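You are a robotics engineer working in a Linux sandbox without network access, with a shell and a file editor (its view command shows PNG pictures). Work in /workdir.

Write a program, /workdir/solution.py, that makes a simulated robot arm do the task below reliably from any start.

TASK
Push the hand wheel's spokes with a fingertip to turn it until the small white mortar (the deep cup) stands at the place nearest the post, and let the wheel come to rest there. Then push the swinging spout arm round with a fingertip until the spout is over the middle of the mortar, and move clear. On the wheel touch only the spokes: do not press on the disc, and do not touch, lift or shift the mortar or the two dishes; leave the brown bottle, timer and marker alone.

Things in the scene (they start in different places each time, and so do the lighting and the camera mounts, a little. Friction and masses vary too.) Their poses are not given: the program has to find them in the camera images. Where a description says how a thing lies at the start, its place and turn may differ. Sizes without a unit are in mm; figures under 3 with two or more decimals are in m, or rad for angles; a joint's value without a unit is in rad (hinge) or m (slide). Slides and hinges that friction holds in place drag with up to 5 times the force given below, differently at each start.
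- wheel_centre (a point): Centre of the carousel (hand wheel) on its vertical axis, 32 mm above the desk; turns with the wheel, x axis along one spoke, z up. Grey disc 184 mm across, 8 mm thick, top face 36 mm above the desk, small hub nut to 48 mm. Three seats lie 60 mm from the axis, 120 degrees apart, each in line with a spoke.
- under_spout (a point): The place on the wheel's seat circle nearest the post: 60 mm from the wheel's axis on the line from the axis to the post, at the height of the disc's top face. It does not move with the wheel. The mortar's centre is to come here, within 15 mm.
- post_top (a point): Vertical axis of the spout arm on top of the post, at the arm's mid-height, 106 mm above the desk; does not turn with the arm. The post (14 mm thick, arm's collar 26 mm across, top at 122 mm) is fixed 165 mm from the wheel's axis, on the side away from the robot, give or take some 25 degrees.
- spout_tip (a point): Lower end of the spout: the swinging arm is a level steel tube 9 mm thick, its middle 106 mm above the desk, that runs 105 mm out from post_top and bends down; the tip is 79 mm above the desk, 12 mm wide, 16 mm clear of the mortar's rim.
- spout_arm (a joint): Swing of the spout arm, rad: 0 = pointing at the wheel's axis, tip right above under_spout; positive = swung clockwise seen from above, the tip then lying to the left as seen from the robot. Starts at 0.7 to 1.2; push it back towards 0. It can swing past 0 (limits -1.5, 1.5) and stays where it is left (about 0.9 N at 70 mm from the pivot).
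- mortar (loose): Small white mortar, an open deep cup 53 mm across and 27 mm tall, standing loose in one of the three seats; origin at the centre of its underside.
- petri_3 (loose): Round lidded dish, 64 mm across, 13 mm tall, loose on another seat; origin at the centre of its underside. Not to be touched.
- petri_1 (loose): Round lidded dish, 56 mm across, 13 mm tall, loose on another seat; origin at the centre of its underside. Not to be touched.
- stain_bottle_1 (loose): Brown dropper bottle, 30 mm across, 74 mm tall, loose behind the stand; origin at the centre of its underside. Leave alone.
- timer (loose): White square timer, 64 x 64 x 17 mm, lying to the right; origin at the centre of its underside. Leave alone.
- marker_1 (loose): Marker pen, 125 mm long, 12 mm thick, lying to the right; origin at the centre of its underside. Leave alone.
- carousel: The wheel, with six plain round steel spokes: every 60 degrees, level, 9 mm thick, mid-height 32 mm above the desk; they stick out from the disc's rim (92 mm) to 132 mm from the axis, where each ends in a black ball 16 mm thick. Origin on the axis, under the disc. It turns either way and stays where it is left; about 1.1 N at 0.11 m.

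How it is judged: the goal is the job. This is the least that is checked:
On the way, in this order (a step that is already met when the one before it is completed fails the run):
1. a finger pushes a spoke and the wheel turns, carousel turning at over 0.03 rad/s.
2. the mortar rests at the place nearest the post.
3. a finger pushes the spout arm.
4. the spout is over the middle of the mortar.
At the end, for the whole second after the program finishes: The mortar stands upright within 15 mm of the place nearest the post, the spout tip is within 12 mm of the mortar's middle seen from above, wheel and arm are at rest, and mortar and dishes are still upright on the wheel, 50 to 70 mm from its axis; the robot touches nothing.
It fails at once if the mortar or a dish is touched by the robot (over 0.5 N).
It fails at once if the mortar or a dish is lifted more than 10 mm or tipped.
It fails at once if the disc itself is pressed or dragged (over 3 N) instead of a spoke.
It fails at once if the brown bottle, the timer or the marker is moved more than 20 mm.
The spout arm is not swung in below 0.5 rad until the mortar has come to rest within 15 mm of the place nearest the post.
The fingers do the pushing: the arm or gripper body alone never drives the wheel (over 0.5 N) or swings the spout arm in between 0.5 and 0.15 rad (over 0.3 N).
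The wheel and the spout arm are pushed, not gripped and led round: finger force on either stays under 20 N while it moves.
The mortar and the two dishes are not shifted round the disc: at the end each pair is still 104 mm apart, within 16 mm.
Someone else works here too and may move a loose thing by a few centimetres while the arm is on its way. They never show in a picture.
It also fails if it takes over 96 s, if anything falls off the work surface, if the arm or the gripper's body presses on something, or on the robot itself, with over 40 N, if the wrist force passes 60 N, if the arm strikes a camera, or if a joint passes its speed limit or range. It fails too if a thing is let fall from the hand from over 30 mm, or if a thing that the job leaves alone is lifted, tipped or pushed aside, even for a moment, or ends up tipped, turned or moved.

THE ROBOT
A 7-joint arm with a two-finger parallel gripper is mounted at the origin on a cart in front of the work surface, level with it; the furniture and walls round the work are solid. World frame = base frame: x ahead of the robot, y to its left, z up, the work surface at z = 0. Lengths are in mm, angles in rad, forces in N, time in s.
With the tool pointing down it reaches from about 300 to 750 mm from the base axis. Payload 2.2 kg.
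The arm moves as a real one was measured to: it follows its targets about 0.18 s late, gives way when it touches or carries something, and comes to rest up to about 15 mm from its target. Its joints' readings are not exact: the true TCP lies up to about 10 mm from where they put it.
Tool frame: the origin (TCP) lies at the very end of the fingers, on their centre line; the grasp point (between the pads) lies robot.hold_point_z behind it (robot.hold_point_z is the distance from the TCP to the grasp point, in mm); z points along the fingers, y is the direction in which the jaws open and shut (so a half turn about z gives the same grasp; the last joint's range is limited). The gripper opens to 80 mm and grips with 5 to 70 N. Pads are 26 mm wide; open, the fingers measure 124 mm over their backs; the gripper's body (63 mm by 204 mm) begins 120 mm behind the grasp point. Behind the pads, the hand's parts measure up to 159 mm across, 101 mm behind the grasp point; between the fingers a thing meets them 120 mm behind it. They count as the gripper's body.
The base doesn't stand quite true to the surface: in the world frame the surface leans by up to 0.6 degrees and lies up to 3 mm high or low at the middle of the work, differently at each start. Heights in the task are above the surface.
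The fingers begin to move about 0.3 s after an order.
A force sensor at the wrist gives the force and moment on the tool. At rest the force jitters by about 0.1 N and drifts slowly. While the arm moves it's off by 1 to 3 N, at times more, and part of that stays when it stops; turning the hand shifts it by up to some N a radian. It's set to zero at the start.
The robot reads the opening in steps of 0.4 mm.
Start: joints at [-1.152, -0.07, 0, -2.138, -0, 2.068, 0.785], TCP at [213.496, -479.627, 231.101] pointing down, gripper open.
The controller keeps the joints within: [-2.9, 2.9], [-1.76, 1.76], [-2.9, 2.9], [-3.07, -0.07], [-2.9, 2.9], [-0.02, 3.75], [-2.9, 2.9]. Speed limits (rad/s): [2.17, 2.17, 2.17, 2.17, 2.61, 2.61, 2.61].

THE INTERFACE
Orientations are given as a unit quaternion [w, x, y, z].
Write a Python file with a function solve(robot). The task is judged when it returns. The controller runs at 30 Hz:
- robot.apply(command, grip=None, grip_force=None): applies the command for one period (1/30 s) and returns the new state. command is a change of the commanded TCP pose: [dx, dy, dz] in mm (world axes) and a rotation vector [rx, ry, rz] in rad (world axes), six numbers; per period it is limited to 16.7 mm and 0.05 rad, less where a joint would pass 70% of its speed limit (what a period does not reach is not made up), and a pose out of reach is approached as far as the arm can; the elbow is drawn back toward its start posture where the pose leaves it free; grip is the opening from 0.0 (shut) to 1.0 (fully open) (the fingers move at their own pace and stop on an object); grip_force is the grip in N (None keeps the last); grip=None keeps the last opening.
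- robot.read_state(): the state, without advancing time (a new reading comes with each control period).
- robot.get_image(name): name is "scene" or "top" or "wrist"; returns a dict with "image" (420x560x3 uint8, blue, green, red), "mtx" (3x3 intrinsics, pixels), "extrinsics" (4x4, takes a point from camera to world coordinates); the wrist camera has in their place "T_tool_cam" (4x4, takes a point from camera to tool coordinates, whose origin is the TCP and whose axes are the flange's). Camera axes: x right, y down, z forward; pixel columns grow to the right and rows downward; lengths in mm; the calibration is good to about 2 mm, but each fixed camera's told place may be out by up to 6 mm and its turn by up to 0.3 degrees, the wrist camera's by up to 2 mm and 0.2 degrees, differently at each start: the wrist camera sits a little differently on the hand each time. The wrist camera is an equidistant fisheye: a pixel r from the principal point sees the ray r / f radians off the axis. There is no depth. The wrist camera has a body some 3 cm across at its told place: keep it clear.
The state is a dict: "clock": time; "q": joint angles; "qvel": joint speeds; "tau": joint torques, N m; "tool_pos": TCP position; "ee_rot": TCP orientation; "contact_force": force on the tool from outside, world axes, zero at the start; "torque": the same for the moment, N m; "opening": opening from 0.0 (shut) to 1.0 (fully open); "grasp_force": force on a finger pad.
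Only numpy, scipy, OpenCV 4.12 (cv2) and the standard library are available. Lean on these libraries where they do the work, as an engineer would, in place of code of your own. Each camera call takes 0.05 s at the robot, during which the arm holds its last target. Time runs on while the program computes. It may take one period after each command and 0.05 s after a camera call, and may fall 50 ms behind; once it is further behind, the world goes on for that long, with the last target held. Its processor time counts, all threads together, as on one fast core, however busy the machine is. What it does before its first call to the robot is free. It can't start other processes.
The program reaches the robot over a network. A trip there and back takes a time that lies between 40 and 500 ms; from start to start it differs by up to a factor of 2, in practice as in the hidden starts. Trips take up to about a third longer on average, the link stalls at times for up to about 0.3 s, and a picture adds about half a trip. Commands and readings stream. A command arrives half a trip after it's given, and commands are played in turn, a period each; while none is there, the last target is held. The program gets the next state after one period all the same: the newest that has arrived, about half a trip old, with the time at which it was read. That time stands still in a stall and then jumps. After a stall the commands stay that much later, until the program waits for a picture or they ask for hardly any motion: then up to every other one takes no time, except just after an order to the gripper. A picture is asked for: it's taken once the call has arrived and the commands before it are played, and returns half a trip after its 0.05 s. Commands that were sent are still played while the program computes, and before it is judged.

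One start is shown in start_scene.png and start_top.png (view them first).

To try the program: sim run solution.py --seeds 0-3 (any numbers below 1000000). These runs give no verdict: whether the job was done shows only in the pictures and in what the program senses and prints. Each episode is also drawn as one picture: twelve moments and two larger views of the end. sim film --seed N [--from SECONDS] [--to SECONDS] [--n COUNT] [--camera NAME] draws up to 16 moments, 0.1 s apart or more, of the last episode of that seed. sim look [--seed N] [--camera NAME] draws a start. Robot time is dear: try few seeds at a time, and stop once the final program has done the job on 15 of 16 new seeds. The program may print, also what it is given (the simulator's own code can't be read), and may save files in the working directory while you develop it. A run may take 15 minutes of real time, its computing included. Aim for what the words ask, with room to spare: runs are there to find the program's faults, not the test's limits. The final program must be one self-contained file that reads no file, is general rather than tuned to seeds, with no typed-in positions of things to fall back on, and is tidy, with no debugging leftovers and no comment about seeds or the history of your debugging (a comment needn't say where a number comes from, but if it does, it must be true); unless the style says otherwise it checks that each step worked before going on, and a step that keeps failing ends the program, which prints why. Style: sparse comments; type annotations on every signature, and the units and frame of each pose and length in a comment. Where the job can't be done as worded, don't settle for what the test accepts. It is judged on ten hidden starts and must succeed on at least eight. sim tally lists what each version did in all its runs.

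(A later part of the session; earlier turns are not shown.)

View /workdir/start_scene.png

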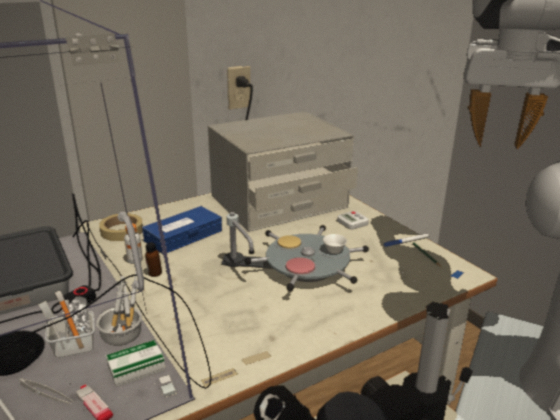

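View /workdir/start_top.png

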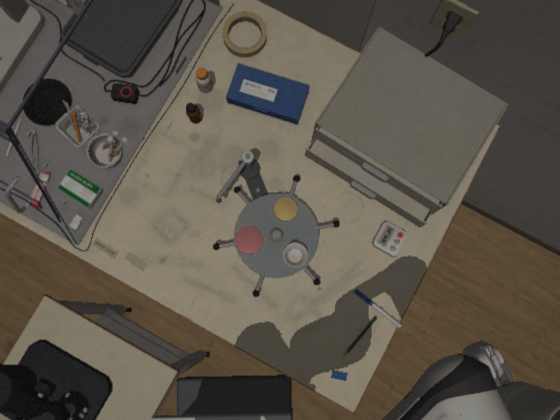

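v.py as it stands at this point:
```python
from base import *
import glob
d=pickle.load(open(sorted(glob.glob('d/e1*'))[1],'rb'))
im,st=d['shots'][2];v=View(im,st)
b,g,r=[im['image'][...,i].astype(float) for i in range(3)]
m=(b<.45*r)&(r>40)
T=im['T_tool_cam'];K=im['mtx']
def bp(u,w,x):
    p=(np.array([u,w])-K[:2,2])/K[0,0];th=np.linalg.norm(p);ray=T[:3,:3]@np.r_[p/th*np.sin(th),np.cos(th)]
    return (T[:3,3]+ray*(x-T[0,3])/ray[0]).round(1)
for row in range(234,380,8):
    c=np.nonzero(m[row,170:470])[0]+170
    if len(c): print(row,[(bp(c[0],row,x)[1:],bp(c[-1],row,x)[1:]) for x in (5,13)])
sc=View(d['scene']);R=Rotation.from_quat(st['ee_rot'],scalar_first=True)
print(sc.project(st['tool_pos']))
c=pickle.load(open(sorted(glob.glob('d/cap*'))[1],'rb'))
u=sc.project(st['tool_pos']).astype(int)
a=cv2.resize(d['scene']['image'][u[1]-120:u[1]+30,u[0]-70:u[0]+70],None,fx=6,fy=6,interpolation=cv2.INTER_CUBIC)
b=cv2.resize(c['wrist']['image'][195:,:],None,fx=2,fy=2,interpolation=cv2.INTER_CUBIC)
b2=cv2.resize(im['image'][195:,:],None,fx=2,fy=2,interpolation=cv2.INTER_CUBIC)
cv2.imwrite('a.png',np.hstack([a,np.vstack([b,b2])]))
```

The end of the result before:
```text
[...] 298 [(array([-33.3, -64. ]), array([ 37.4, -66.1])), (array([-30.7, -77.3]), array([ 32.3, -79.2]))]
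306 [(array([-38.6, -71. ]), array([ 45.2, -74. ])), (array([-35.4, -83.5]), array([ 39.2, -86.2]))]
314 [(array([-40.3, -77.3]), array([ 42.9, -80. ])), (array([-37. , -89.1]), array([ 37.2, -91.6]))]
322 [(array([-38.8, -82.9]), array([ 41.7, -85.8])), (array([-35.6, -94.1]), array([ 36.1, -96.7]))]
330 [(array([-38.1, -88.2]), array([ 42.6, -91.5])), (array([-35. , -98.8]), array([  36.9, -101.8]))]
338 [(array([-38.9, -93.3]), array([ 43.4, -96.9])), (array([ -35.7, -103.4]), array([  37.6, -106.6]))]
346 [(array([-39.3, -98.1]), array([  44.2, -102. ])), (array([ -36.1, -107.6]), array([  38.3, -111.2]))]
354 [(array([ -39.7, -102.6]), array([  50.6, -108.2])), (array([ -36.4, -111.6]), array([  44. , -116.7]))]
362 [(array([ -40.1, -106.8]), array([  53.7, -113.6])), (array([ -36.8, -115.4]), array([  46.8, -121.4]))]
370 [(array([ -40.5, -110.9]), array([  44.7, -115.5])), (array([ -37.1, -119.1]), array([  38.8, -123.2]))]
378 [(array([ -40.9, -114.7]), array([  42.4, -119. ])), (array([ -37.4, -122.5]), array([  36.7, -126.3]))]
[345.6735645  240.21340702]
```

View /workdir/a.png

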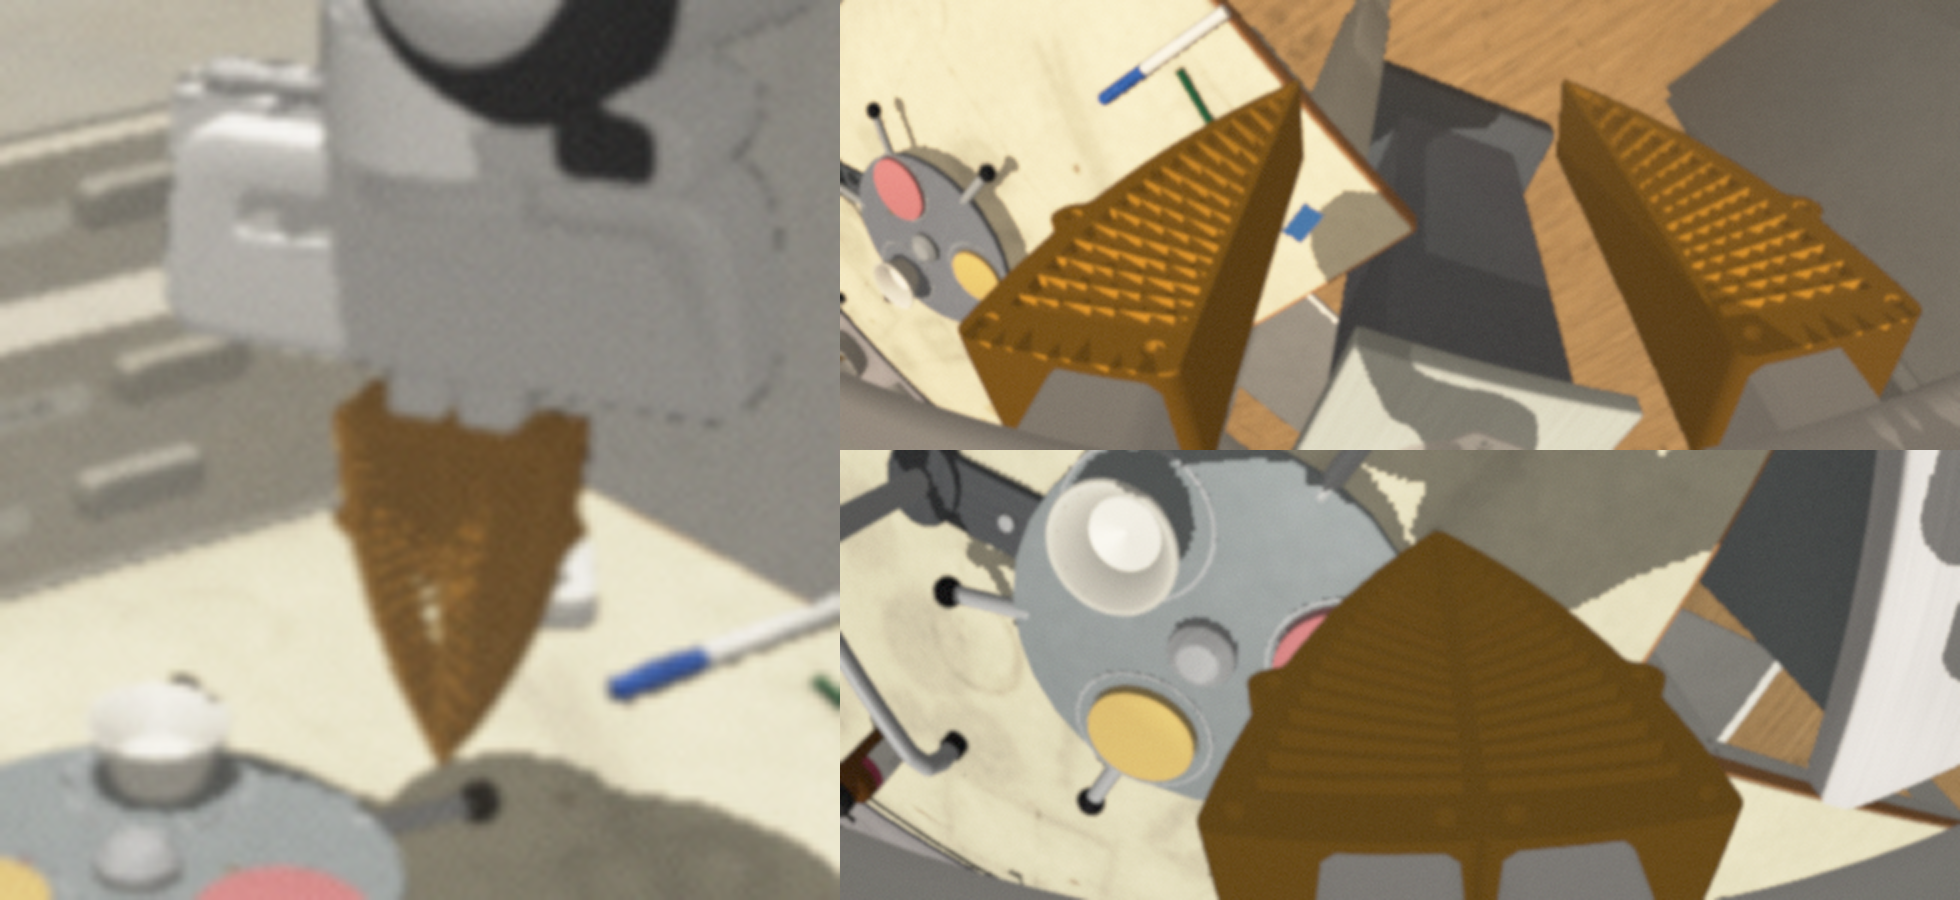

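```bash
cd /workdir; cat > perc.py <<'E'
"""Turn the hand wheel until the mortar is at the post, then swing the spout over the mortar.

Lengths are in mm, angles in rad, forces in N, all in the world (base) frame unless noted.
A point or direction seen from above is a complex number x + iy; angles run anticlockwise from +x.
"""
from dataclasses import dataclass
from typing import Any, Callable

import cv2
import numpy as np
from scipy import ndimage, optimize, signal
from scipy.spatial.transform import Rotation

cv2.setNumThreads(1)

# Sizes (mm). Radii are from the part's own axis, heights (_Z) are above the desk.
SPOKE_Z, BALL_CIRCLE, BALL_RADIUS, TUBE_RADIUS = 32.0, 132.0, 8.0, 4.5
SEAT_CIRCLE, DISH_Z = 60.0, 49.0
MORTAR_RADIUS, MORTAR_Z = 26.5, 63.0
POST_DISTANCE, COLLAR_RADIUS, COLLAR_Z = 165.0, 13.0, 114.0
FOOT_HALF_WIDTH, FOOT_Z = 19.0, 6.0
SPOUT_LENGTH, SPOUT_Z = 105.0, 106.0
SPOKES = np.arange(6) * np.pi / 3


class Failure(Exception):
    """A step did not work; the message says why."""


def unit(angle: Any) -> Any:
    return np.exp(1j * angle)


def wrap(angle: Any) -> Any:
    return np.angle(unit(angle))


def xyz(point: Any, z: float) -> np.ndarray:
    """World points (..., 3), mm, from points seen from above and a height."""
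    return np.stack(np.broadcast_arrays(np.real(point), np.imag(point), z), axis=-1)


@dataclass
class View:
    image: np.ndarray
    mtx: np.ndarray
    pose: np.ndarray  # 4x4, camera to world, mm
    fisheye: bool

    def project(self, points: np.ndarray) -> np.ndarray:
        """Pixels (..., 2) of world points (..., 3), mm."""
        local = (points - self.pose[:3, 3]) @ self.pose[:3, :3]
        if self.fisheye:
            off_axis = np.hypot(local[..., 0], local[..., 1]) + 1e-9
            scale = np.arctan2(off_axis, local[..., 2]) / off_axis
        else:
            scale = 1 / local[..., 2]
        return local[..., :2] * scale[..., None] * np.diag(self.mtx)[:2] + self.mtx[:2, 2]


class Plan:
    """A view redrawn on a square of the level plane at height z (centre, z, half, step: world, mm)."""

    def __init__(self, view: View, centre: complex, z: float, half: float, step: float = 1.0) -> None:
        ticks = np.arange(-half, half + step / 2, step)
        self.step = step
        self.points = centre + ticks[:, None] + 1j * ticks
        pixels = view.project(xyz(self.points, z)).astype(np.float32)
        colour = cv2.remap(view.image.astype(np.float32), pixels, None, cv2.INTER_LINEAR,
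                           borderMode=cv2.BORDER_REPLICATE)
        self.log = cv2.GaussianBlur(np.log(colour + 12), (0, 0), 0.7)

    def gradient(self, layer: np.ndarray) -> np.ndarray:
        along_x, along_y = np.gradient(layer, self.step)[:2] if layer.ndim == 2 else np.gradient(layer, self.step, axis=(0, 1))
        return along_x + 1j * along_y

    def edges(self, layer: np.ndarray, softness: float) -> np.ndarray:
        """Direction from dark to bright; the size levels off so that shade and sunlight count alike."""
        gradient = self.gradient(layer)
        return gradient / (np.abs(gradient) + softness)

    def outlines(self) -> np.ndarray:
        """Edges of any colour and either sign, as doubled angles."""
        tensor = (self.gradient(self.log) ** 2).mean(axis=2)
        size = np.sqrt(np.abs(tensor))
        return tensor / (size + 0.02) ** 2

    def circles(self, field: np.ndarray, radius: float, order: int = 1) -> np.ndarray:
        """How well a field of edges (order 1) or outlines (order 2) fits a circle round each point."""
        reach = int(radius / self.step) + 3
        ticks = np.arange(-reach, reach + 1) * self.step
        offset = ticks[:, None] + 1j * ticks
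        weight = np.exp(-((np.abs(offset) - radius) / self.step) ** 2)
        kernel = weight / weight.sum() * unit(order * np.angle(offset))
        return signal.correlate(field, kernel, mode="same", method="fft").real

    def sample(self, field: np.ndarray, points: np.ndarray) -> np.ndarray:
        index = (points - self.points[0, 0]) / self.step
        return ndimage.map_coordinates(field, [index.real, index.imag], order=1)

    def peak(self, score: np.ndarray, allowed: np.ndarray) -> tuple[complex, float]:
        """The best allowed point (world, mm), finer than the grid, and its score."""
        best = np.unravel_index(np.where(allowed, score, -np.inf).argmax(), score.shape)
        near = np.abs(self.points - self.points[best]) < 2.5 * self.step
        weight = np.clip(score[near] - 0.7 * abs(score[best]), 1e-9, None)
        return complex(np.average(self.points[near], weights=weight)), float(score[best])


@dataclass
class Wheel:
    centre: complex  # world, mm
    desk: float  # world z of the desk under the wheel, mm
    angle: float  # direction of one spoke


def search_wheel(view: View, around: complex, reach: float) -> Wheel:
    """Look for the six black balls with their centre within reach (mm) of a point (world, mm)."""
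    step = 2.0
    plan = Plan(view, around, SPOKE_Z, reach + BALL_CIRCLE, step)
    balls = ndimage.maximum_filter(plan.circles(plan.edges(plan.log.max(axis=2), 0.06), BALL_RADIUS), 3)
    margin = int(BALL_CIRCLE / step)
    size = len(balls) - 2 * margin
    angles = np.linspace(0, np.pi / 3, 40, endpoint=False)
    scores = np.zeros((len(angles), size, size), np.float32)
    for score, angle in zip(scores, angles):
        for corner in np.round(margin * (unit(angle + SPOKES) + 1 + 1j)):
            row, col = int(corner.real), int(corner.imag)
            score += balls[row:row + size, col:col + size] / len(SPOKES)
    turn, row, col = np.unravel_index(scores.argmax(), scores.shape)
    b=scores.max(0).copy();b[max(row-8,0):row+8,max(col-8,0):col+8]=0;DBG['search']=(scores.max(),b.max())
    if scores.max() < 0.25:
        raise Failure("the wheel is not in sight")
    return Wheel(complex(plan.points[row + margin, col + margin]), 0.0, float(angles[turn]))


def fit_wheel(view: View, guess: Wheel) -> Wheel:
    """Refine the wheel's place, height and turn from the balls that can be seen."""
    spokes, pixels = [], []
    DBG['balls']=[]
    for spoke in SPOKES:
        expected = guess.centre + BALL_CIRCLE * unit(guess.angle + spoke)
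        plan = Plan(view, expected, guess.desk + SPOKE_Z, 24.0)
        score = plan.circles(plan.edges(plan.log.max(axis=2), 0.06), BALL_RADIUS)
        ball, quality = plan.peak(score, np.abs(plan.points - expected) < 12)
        DBG['balls'].append(round(quality,2))
        if quality > 0.35:
            spokes.append(spoke)
            pixels.append(view.project(xyz(ball, guess.desk + SPOKE_Z)))
    if len(spokes) < 4:
        raise Failure("too few spoke ends are in sight")

    def misfit(p: np.ndarray) -> np.ndarray:
        balls = complex(p[0], p[1]) + BALL_CIRCLE * unit(p[3] + np.array(spokes))
        return (view.project(xyz(balls, p[2] + SPOKE_Z)) - pixels).ravel()

    start = [guess.centre.real, guess.centre.imag, guess.desk, guess.angle]
    fit = optimize.least_squares(misfit, start, loss="cauchy", x_scale=[1, 1, 1, 0.01])
    DBG['res']=np.hypot(*fit.fun.reshape(-1,2).T).round(1)
    if np.sum(np.linalg.norm(fit.fun.reshape(-1, 2), axis=1) < 2.5) < 4:
        raise Failure("the spoke ends do not fit a wheel")
    return Wheel(complex(*fit.x[:2]), float(fit.x[2]), float(fit.x[3]))


def find_mortar(view: View, wheel: Wheel) -> complex:
    """Centre of the mortar (world, mm): a round thing on the disc, paler than it and not coloured."""
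    plan = Plan(view, wheel.centre, wheel.desk + MORTAR_Z, 115.0)
    rim = plan.circles(-plan.edges(plan.log.min(axis=2), 0.02), MORTAR_RADIUS)
    colourful = cv2.blur(np.ptp(plan.log, axis=2), (31, 31))
    on_seat_circle = np.abs(np.abs(plan.points - wheel.centre) - SEAT_CIRCLE) < 22
    mortar, quality = plan.peak(rim - np.clip(colourful - 0.3, 0, None), on_seat_circle)
    DBG['mortar']=(round(quality,2),round(plan.peak(rim - np.clip(colourful - 0.3, 0, None), on_seat_circle&(abs(plan.points-mortar)>8))[1],2))
    if quality < 0.2:
        raise Failure("the mortar is not in sight")
    return mortar


def find_free_spoke(view: View, wheel: Wheel) -> float:
    """Direction of a spoke with no seat on it; every other spoke is like it."""
    plan = Plan(view, wheel.centre, wheel.desk + DISH_Z, 90.0, 2.0)
    tint = cv2.blur(plan.log - plan.log.mean(axis=2, keepdims=True), (11, 11))
    seats = wheel.centre + SEAT_CIRCLE * unit(wheel.angle + SPOKES)
    tints = np.stack([plan.sample(tint[..., channel], seats) for channel in range(3)], axis=1)
    variety = [tints[first::2].std(axis=0).sum() for first in (0, 1)]
    DBG['variety']=np.round(variety,2)
    return wheel.angle + SPOKES[int(np.argmin(variety))]


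def find_post(view: View, wheel: Wheel) -> complex:
    """Axis of the post (world, mm): its dark foot gives the direction, its collar the exact place."""
    plan = Plan(view, wheel.centre + POST_DISTANCE * unit(np.angle(wheel.centre)) * 0.75, wheel.desk + FOOT_Z, 150.0, 2.0)
    directions = unit(np.angle(wheel.centre) + np.radians(np.arange(-55, 55.1, 1.0)))
    along = np.linspace(110, 175, 14)[:, None]
    grey = plan.log.mean(axis=2)

    def brightness(across: list[float]) -> np.ndarray:
        strip = (along + 1j * np.array(across)).ravel()
        return np.median(plan.sample(grey, wheel.centre + directions[:, None] * strip), axis=1)

    contrast = (brightness([-32, -28]) + brightness([28, 32]) - brightness([-14,-10]) - brightness([10, 14]))/2
    contrast = ndimage.gaussian_filter1d(contrast, 2)
    expected = wheel.centre + POST_DISTANCE * directions[contrast.argmax()]
    plan = Plan(view, expected, wheel.desk + COLLAR_Z, 40.0)
    allowed = (np.abs(plan.points - expected) < 22) & (np.abs(np.abs(plan.points - wheel.centre) - POST_DISTANCE) < 5)
    sc=plan.circles(plan.outlines(), COLLAR_RADIUS, order=2)
    post, quality = plan.peak(sc, allowed)
    DBG['post']=np.round([contrast.max(),abs(post-expected),abs(post-wheel.centre),quality,plan.peak(sc,allowed&(abs(plan.points-post)>5))[1]],2)
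    if quality < 0.15:
        raise Failure("the post is not in sight")
    return post


def find_spout(view: View, wheel: Wheel, post: complex) -> float:
    """Direction in which the spout arm points from the post."""
    plan = Plan(view, post, wheel.desk + SPOUT_Z, SPOUT_LENGTH + 15)
    outlines = plan.outlines()
    angles = np.angle(wheel.centre - post) - np.arange(-0.6, 1.5, 0.005)
    along = np.arange(22, SPOUT_LENGTH - 3, 2.0)
    sides = []
    for across in (-TUBE_RADIUS, TUBE_RADIUS):
        found = plan.sample(outlines, post + unit(angles)[:, None] * (along + 1j * across))
        sides.append((-found * unit(-2 * angles)[:, None]).real)
    score = ndimage.gaussian_filter1d(np.minimum(*sides).mean(axis=1), 2)
    DBG['spout']=np.round([score.max(),score[abs(angles-angles[score.argmax()])>.1].max()],2)
    if score.max() < 0.15:
        raise Failure("the spout arm is not in sight")
    return float(angles[score.argmax()])
DBG={}
E
cat > tv.py <<'E'
import pickle,glob,time
from perc import *
def mk(shot,st=None):
    if 'extrinsics' in shot: return View(shot['image'],shot['mtx'],shot['extrinsics'],False)
    T=np.eye(4);T[:3,:3]=Rotation.from_quat(st['ee_rot'],scalar_first=True).as_matrix();T[:3,3]=st['tool_pos']
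    return View(shot['image'],shot['mtx'],T@shot['T_tool_cam'],True)
def draw(v,w,m,p,a,f,S=2):
    im=cv2.resize(v.image,None,fx=S,fy=S,interpolation=cv2.INTER_CUBIC)
    def dots(pts,z,col):
        for u in v.project(xyz(np.array(pts),z+w.desk)): cv2.circle(im,tuple(np.rint((u+.5)*S-.5).astype(int)),1,col,-1)
    ring=unit(np.linspace(0,6.28,20))
    for s in SPOKES: dots(w.centre+132*unit(w.angle+s)+8*ring,32,(0,255,0))
    if m is not None:
        dots(m+26.5*ring,63,(255,0,0));dots(p+13*ring,COLLAR_Z,(0,0,255))
        for k in(-4.5,4.5):dots(p+unit(a)*(np.linspace(20,105,10)+1j*k),106,(0,0,255))
        dots(w.centre+unit(f)*np.linspace(40,90,8),36,(255,0,255))
    u=np.rint(v.project(xyz(w.centre*.75+.25*(p if p is not None else w.centre),50))*S).astype(int)
    im=cv2.copyMakeBorder(im,400,400,400,400,0);return im[u[1]+400-230:u[1]+400+230,u[0]+400-300:u[0]+400+300]
def full(v,c):
    DBG.clear();t=time.time()
    w=fit_wheel(v,search_wheel(v,c,40));w=fit_wheel(v,w);m=find_mortar(v,w);p=find_post(v,w);a=find_spout(v,w,p);f=find_free_spoke(v,w)
    print(np.round([w.centre,m-w.centre,p-w.centre],1),round(w.desk,1),round(w.angle,3),'swing',round(wrap(np.angle(w.centre-p)-a),3),'t',round(time.time()-t,2));print('     ',{k:np.round(np.array(x,float),2).tolist() for k,x in DBG.items()})
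    return draw(v,w,m,p,a,f)
if __name__=='__main__':
    rows=[]
    for f in sorted(glob.glob('d/e1*')):
        d=pickle.load(open(f,'rb'));c=complex(*d['c']);print(f)
        rows.append(np.hstack([full(mk(d['top']),c)]+[full(mk(*s),c) for s in d['shots'][:2]]))
        v=mk(*d['shots'][2])
        try: print(fit_wheel(v,search_wheel(mk(*d['shots'][0]),c,40)),DBG['balls'],DBG['res'])
        except Failure as e: print(e,DBG['balls'])
    cv2.imwrite('a.png',np.vstack(rows))
    for i in range(1,13):
        s=dict(d['top']);s['image']=cv2.imread('pics/look_%d.png'%i);t=time.time();print(search_wheel(mk(s),525,280),DBG['search'],time.time()-t)
E
python3 tv.py
```

View /workdir/a.png

```text
d/e1_451_-90.pkl
Traceback (most recent call last):
  File "/workdir/tv.py", line 28, in <module>
    rows.append(np.hstack([full(mk(d['top']),c)]+[full(mk(*s),c) for s in d['shots'][:2]]))
                           ~~~~^^^^^^^^^^^^^^^^
  File "/workdir/tv.py", line 21, in full
    w=fit_wheel(v,search_wheel(v,c,40));w=fit_wheel(v,w);m=find_mortar(v,w);p=find_post(v,w);a=find_spout(v,w,p);f=find_free_spoke(v,w)
                                                                                               ~~~~~~~~~~^^^^^^^
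  File "/workdir/perc.py", line 225, in find_spout
    raise Failure("the spout arm is not in sight")
perc.Failure: the spout arm is not in sight
```

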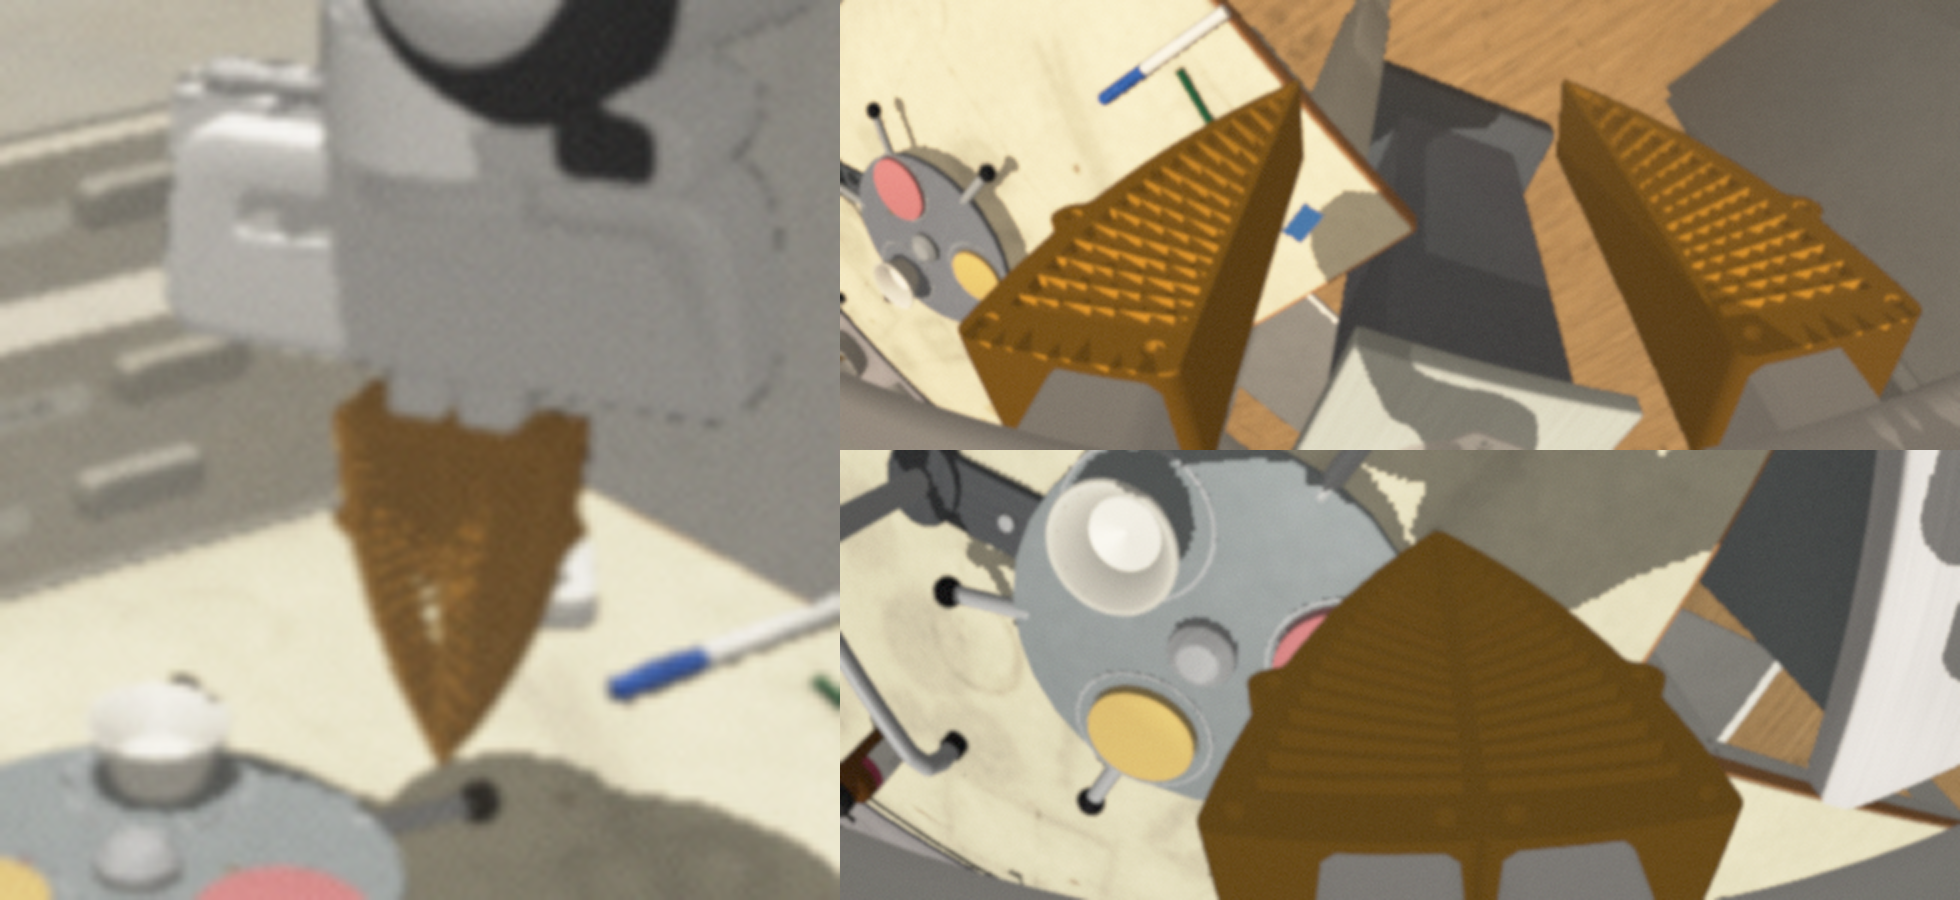

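```bash
cd /workdir; sed -i "s/\[full(mk(d\['top'\]),c)\]+//" tv.py; sed -i 's/if score.max() < 0.15/if score.max() < 0.0/' perc.py; python3 tv.py
```

View /workdir/a.png

```text
d/e1_451_-90.pkl
[473.5-97.2j -22.6-53.5j 147.9-72.5j] 3.4 0.136 swing 0.935 t 0.06
      {'search': [0.67, 0.24], 'balls': [0.72, 0.73, 0.71, 0.71, 0.7, 0.69], 'res': [0.3, 0.6, 0.6, 0.8, 0.6, 0.8], 'mortar': [0.72, 0.25], 'post': [0.67, 4.28, 164.69, 0.35, 0.15], 'spout': [0.24, 0.08], 'variety': [0.37, 0.0]}
[474.1-95.j  -22.7-53.8j 148.2-72.6j] 2.7 0.14 swing 0.935 t 0.05
      {'search': [0.61, 0.26], 'balls': [0.74, 0.74, 0.72, 0.74, 0.29, 0.71], 'res': [0.2, 0.7, 0.2, 0.7, 0.8], 'mortar': [0.75, 0.23], 'post': [0.68, 3.55, 165.05, 0.38, 0.15], 'spout': [0.3, 0.04], 'variety': [0.37, 0.0]}
Wheel(centre=(465.28862464439703-89.77313930438397j), desk=1.4465139565977136, angle=0.14224005967915088) [0.61, 0.59, 0.15, 0.2, 0.83, 0.76] [0.4 2.5 0.4 1. ]
d/e1_517_-64.pkl
[525.3-73.1j  19.1-55.5j 147.6-72.1j] 11.5 0.867 swing 0.755 t 0.05
      {'search': [0.63, 0.27], 'balls': [0.72, 0.73, 0.62, 0.7, 0.61, 0.78], 'res': [0.3, 0.6, 0.6, 0.1, 1.5, 0.1], 'mortar': [0.61, 0.21], 'post': [0.61, 0.81, 164.26, 0.38, 0.18], 'spout': [0.37, 0.1], 'variety': [0.33, 0.0]}
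[525. -70.9j  19.2-55.8j 148.3-72.7j] 9.9 0.871 swing 0.755 t 0.06
      {'search': [0.55, 0.26], 'balls': [0.74, 0.71, 0.7, 0.7, 0.16, 0.8], 'res': [0.6, 0.2, 0.6, 0.3, 0.3], 'mortar': [0.69, 0.26], 'post': [0.63, 1.19, 165.18, 0.4, 0.18], 'spout': [0.39, 0.18], 'variety': [0.33, 0.0]}
too few spoke ends are in sight [0.15, 0.07, 0.07, 0.83, 0.83, 0.44]
d/e1_523_-48.pkl
[535.6-54.j  -57.4+16.8j 163.8 -9.5j] 12.6 0.775 swing 0.775 t 0.05
      {'search': [0.63, 0.23], 'balls': [0.71, 0.72, 0.7, 0.72, 0.61, 0.73], 'res': [0.6, 0.1, 0.2, 0.2, 1.5, 0.1], 'mortar': [0.65, 0.28], 'post': [0.73, 1.57, 164.07, 0.33, 0.17], 'spout': [0.33, 0.09], 'variety': [0.38, 0.0]}
[535.3-52.j  -57.5+16.3j 164.2 -9.7j] 11.1 0.778 swing 0.77 t 0.06
      {'search': [0.55, 0.24], 'balls': [0.72, 0.67, 0.72, 0.72, 0.21, 0.74], 'res': [0.5, 0.6, 0.6, 0.4, 0.4], 'mortar': [0.66, 0.27], 'post': [0.75, 0.66, 164.5, 0.35, 0.18], 'spout': [0.4, 0.17], 'variety': [0.38, 0.0]}
too few spoke ends are in sight [0.23, 0.2, 0.21, 0.68, 0.84, 0.51]
d/e1_557_30.pkl
[573.1+24.4j -26.6+52.3j 140.6+86.3j] 7.3 0.381 swing 0.76 t 0.06
      {'search': [0.66, 0.22], 'balls': [0.63, 0.71, 0.72, 0.7, 0.71, 0.71], 'res': [0.3, 0.3, 0.5, 0.4, 0.3, 0.6], 'mortar': [0.64, 0.19], 'post': [0.8, 6.08, 164.94, 0.42, 0.23], 'spout': [0.28, 0.14], 'variety': [0.03, 0.36]}
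[572.4+26.1j -26.8+52.5j 140.1+86.8j] 6.6 0.384 swing 0.76 t 0.05
      {'search': [0.56, 0.24], 'balls': [0.63, 0.65, 0.72, 0.7, 0.22, 0.71], 'res': [0.5, 0.6, 0.1, 0.4, 0.9], 'mortar': [0.68, 0.25], 'post': [0.85, 3.41, 164.83, 0.54, 0.16], 'spout': [0.33, 0.19], 'variety': [0.03, 0.36]}
the spoke ends do not fit a wheel [0.36, 0.28, 0.2, 0.43, 0.84, 0.72]
Wheel(centre=(553-68j), desk=0.0, angle=0.20943951023931953) (np.float32(0.6703577), np.float32(0.3902602)) 0.0607142448425293
Wheel(centre=(523-106j), desk=0.0, angle=0.28797932657906433) (np.float32(0.6677828), np.float32(0.30473894)) 0.06139874458312988
Wheel(centre=(559+26j), desk=0.0, angle=0.2617993877991494) (np.float32(0.66912675), np.float32(0.32820657)) 0.058210134506225586
Wheel(centre=(505-2j), desk=0.0, angle=0.6544984694978735) (np.float32(0.6753891), np.float32(0.30790672)) 0.058440208435058594
Wheel(centre=(545-46j), desk=0.0, angle=0.7068583470577035) (np.float32(0.58808815), np.float32(0.26920077)) 0.05863761901855469
Wheel(centre=(519+112j), desk=0.0, angle=0.3141592653589793) (np.float32(0.647364), np.float32(0.29549745)) 0.06025815010070801
Wheel(centre=(557+30j), desk=0.0, angle=0.34033920413889424) (np.float32(0.6485506), np.float32(0.27594408)) 0.058463096618652344
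Wheel(centre=(585-58j), desk=0.0, angle=0.0) (np.float32(0.6679949), np.float32(0.37858725)) 0.0573575496673584
Wheel(centre=(563-68j), desk=0.0, angle=0.02617993877991494) (np.float32(0.6130622), np.float32(0.29935482)) 0.06022000312805176
Wheel(centre=(449-96j), desk=0.0, angle=0.05235987755982988) (np.float32(0.67366785), np.float32(0.32894886)) 0.06234097480773926
Wheel(centre=(507-66j), desk=0.0, angle=0.3141592653589793) (np.float32(0.67127925), np.float32(0.31377736)) 0.05827784538269043
Wheel(centre=(557-72j), desk=0.0, angle=0.1308996938995747) (np.float32(0.61485475), np.float32(0.2812798)) 0.06273937225341797
```

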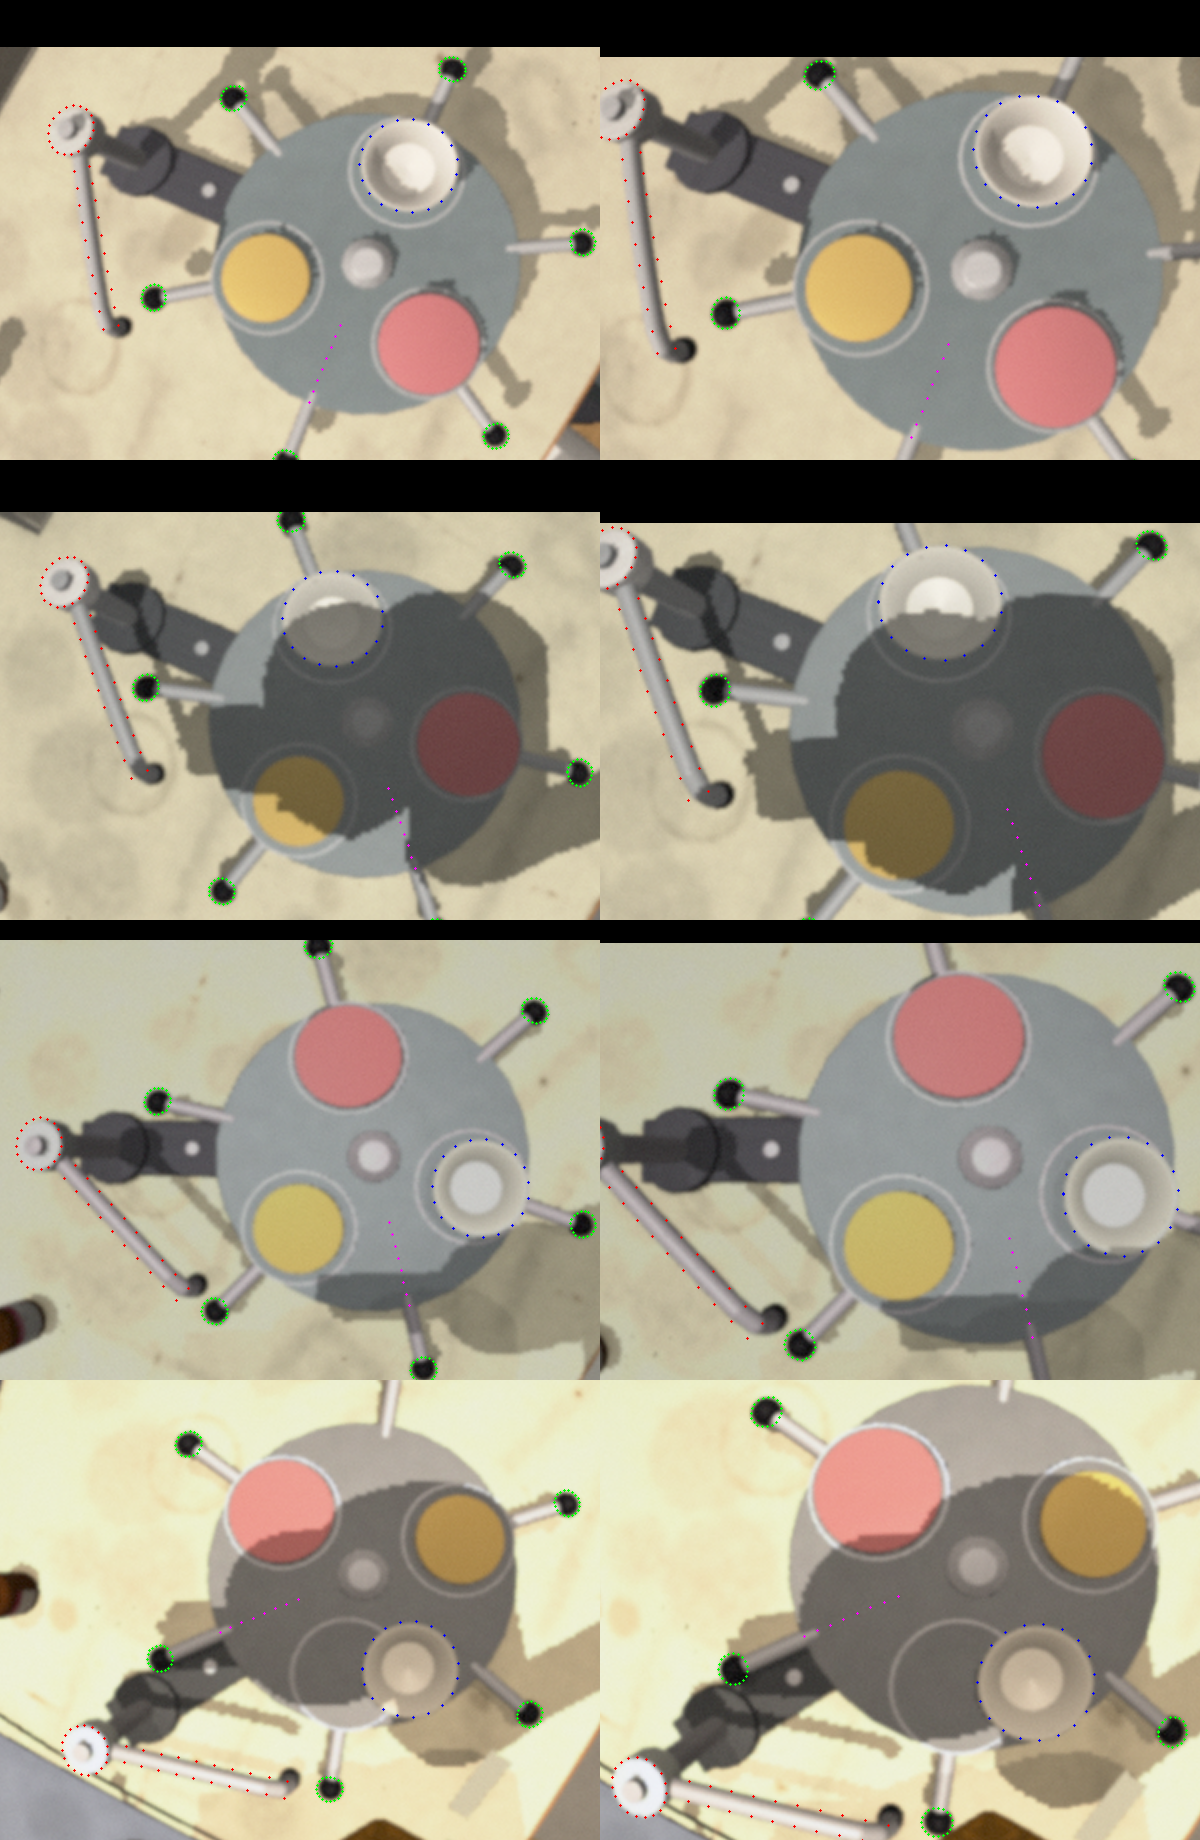

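```bash
cd /workdir; cat > v.py <<'E'
from tv import *
for f in sorted(glob.glob('d/e1*')):
    d=pickle.load(open(f,'rb'));c=complex(*d['c']);print(f)
    v=mk(d['top']);print('top',fit_wheel(v,search_wheel(v,c,40)))
    for s in d['shots'][:2]:
        v=mk(*s);w=fit_wheel(v,fit_wheel(v,search_wheel(v,c,40)))
        p=Plan(v,w.centre,w.desk+36,110,.5);o=p.outlines()
        r=[(R,)+p.peak(p.circles(o,R,2),abs(p.points-w.centre)<5) for R in np.arange(88,95,.5)]
        b=max(r,key=lambda x:x[2]);print('rim',b[0],np.round(b[1]-w.centre,1),round(b[2],2),end=' | ')
        p=Plan(v,w.centre,w.desk+49,110,.5);o=p.outlines()
        for R in(28,32):
            q,s_=p.peak(p.circles(o,R,2),abs(abs(p.points-w.centre)-60)<8);print(R,round(abs(q-w.centre),1),round(s_,2),end=' ')
        q=w.centre+132*unit(w.angle+SPOKES[2]);p=Plan(v,q,w.desk+32,20,.5);e=p.edges(p.log.max(2),.06)
        print([round(p.peak(p.circles(e,R),abs(p.points-q)<5)[1],2) for R in (6.5,7,7.5,8,8.5,9)])
    v=mk(*d['shots'][2]);g=search_wheel(mk(*d['shots'][1]),c,40);g=Wheel(w.centre,w.desk,w.angle)
    try:
        for i in range(2): g=fit_wheel(v,g);print(g,DBG['balls'],DBG['res'])
    except Failure as e: print(e,DBG['balls'])
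E
python3 v.py
```

```text
d/e1_451_-90.pkl
top Wheel(centre=(455.2120689796351-90.57523610914956j), desk=-1.550993176146083, angle=0.10316527715008637)
rim 90.5 (-0-0j) 0.45 | 28 61.4 0.66 32 56.8 0.58 [0.82, 0.8, 0.77, 0.72, 0.66, 0.59]
rim 90.5 (-0.4-0j) 0.45 | 28 62.4 0.72 32 57.9 0.63 [0.83, 0.81, 0.78, 0.73, 0.66, 0.58]
Wheel(centre=(464.90025336256406-89.74128118951224j), desk=2.239846082988507, angle=0.14369994745802475) [0.65, 0.61, 0.15, 0.15, 0.82, 0.76] [0.5 1.2 0.3 0.4]
the spoke ends do not fit a wheel [0.65, 0.62, 0.16, 0.23, 0.82, 0.76]
d/e1_517_-64.pkl
top Wheel(centre=(515.7724928493815-65.10833010027021j), desk=10.959917673020987, angle=0.8279469054688693)
rim 90.5 (0.4+0j) 0.51 | 28 58.1 0.45 32 56.4 0.4 [0.78, 0.76, 0.71, 0.63, 0.55, 0.51]
rim 90.5 (0.4-0.1j) 0.54 | 28 62.0 0.55 32 55.7 0.43 [0.78, 0.78, 0.75, 0.71, 0.65, 0.56]
Wheel(centre=(515.7783417081503-65.9009538364279j), desk=10.283807666271718, angle=0.8758045115629097) [0.63, 0.07, 0.06, 0.8, 0.8, 0.74] [0.5 0.1 0.1 0.5]
Wheel(centre=(515.7527102511059-65.86148225538125j), desk=10.264914449251584, angle=0.8758446619015894) [0.63, 0.07, 0.08, 0.81, 0.81, 0.74] [0.  0.1 0.1 0.1]
d/e1_523_-48.pkl
top Wheel(centre=(523.3624574589583-47.397778073252326j), desk=8.873566759357447, angle=0.7434881815218313)
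rim 90.5 (-0+0.5j) 0.49 | 28 57.8 0.48 32 56.9 0.47 [0.81, 0.79, 0.75, 0.7, 0.64, 0.58]
rim 90.5 0j 0.53 | 28 63.3 0.51 32 56.9 0.5 [0.82, 0.8, 0.77, 0.73, 0.68, 0.6]
Wheel(centre=(526.4266522150598-46.6927540940494j), desk=10.27132200022302, angle=0.7819996169177632) [0.62, 0.02, 0.21, 0.82, 0.81, 0.53] [0.8 0.3 0.7 2. ]
Wheel(centre=(526.2809121931299-46.70865402860679j), desk=10.532132224890322, angle=0.7824644782633388) [0.62, 0.11, 0.22, 0.82, 0.82, 0.53] [0.6 0.1 0.4 1.7]
d/e1_557_30.pkl
top Wheel(centre=(557.5900520856809+29.03833342337421j), desk=6.724944485831935, angle=0.3478023952591348)
rim 90.5 (-0+0j) 0.52 | 28 57.5 0.6 32 56.8 0.59 [0.81, 0.8, 0.77, 0.73, 0.67, 0.6]
rim 90.5 0.4j 0.55 | 28 56.9 0.57 32 55.8 0.6 [0.8, 0.79, 0.76, 0.72, 0.67, 0.61]
Wheel(centre=(563.8542348543183+31.365308550324087j), desk=6.719436092712613, angle=0.3936810685030924) [0.56, 0.36, 0.22, 0.51, 0.82, 0.71] [1.9 0.4 1.  1.7 0.3]
Wheel(centre=(563.8961259579938+31.684832530187293j), desk=6.401958605075478, angle=0.3917114863415982) [0.56, 0.36, 0.22, 0.51, 0.82, 0.71] [2.1 0.5 1.5 1.2 0.3]
```

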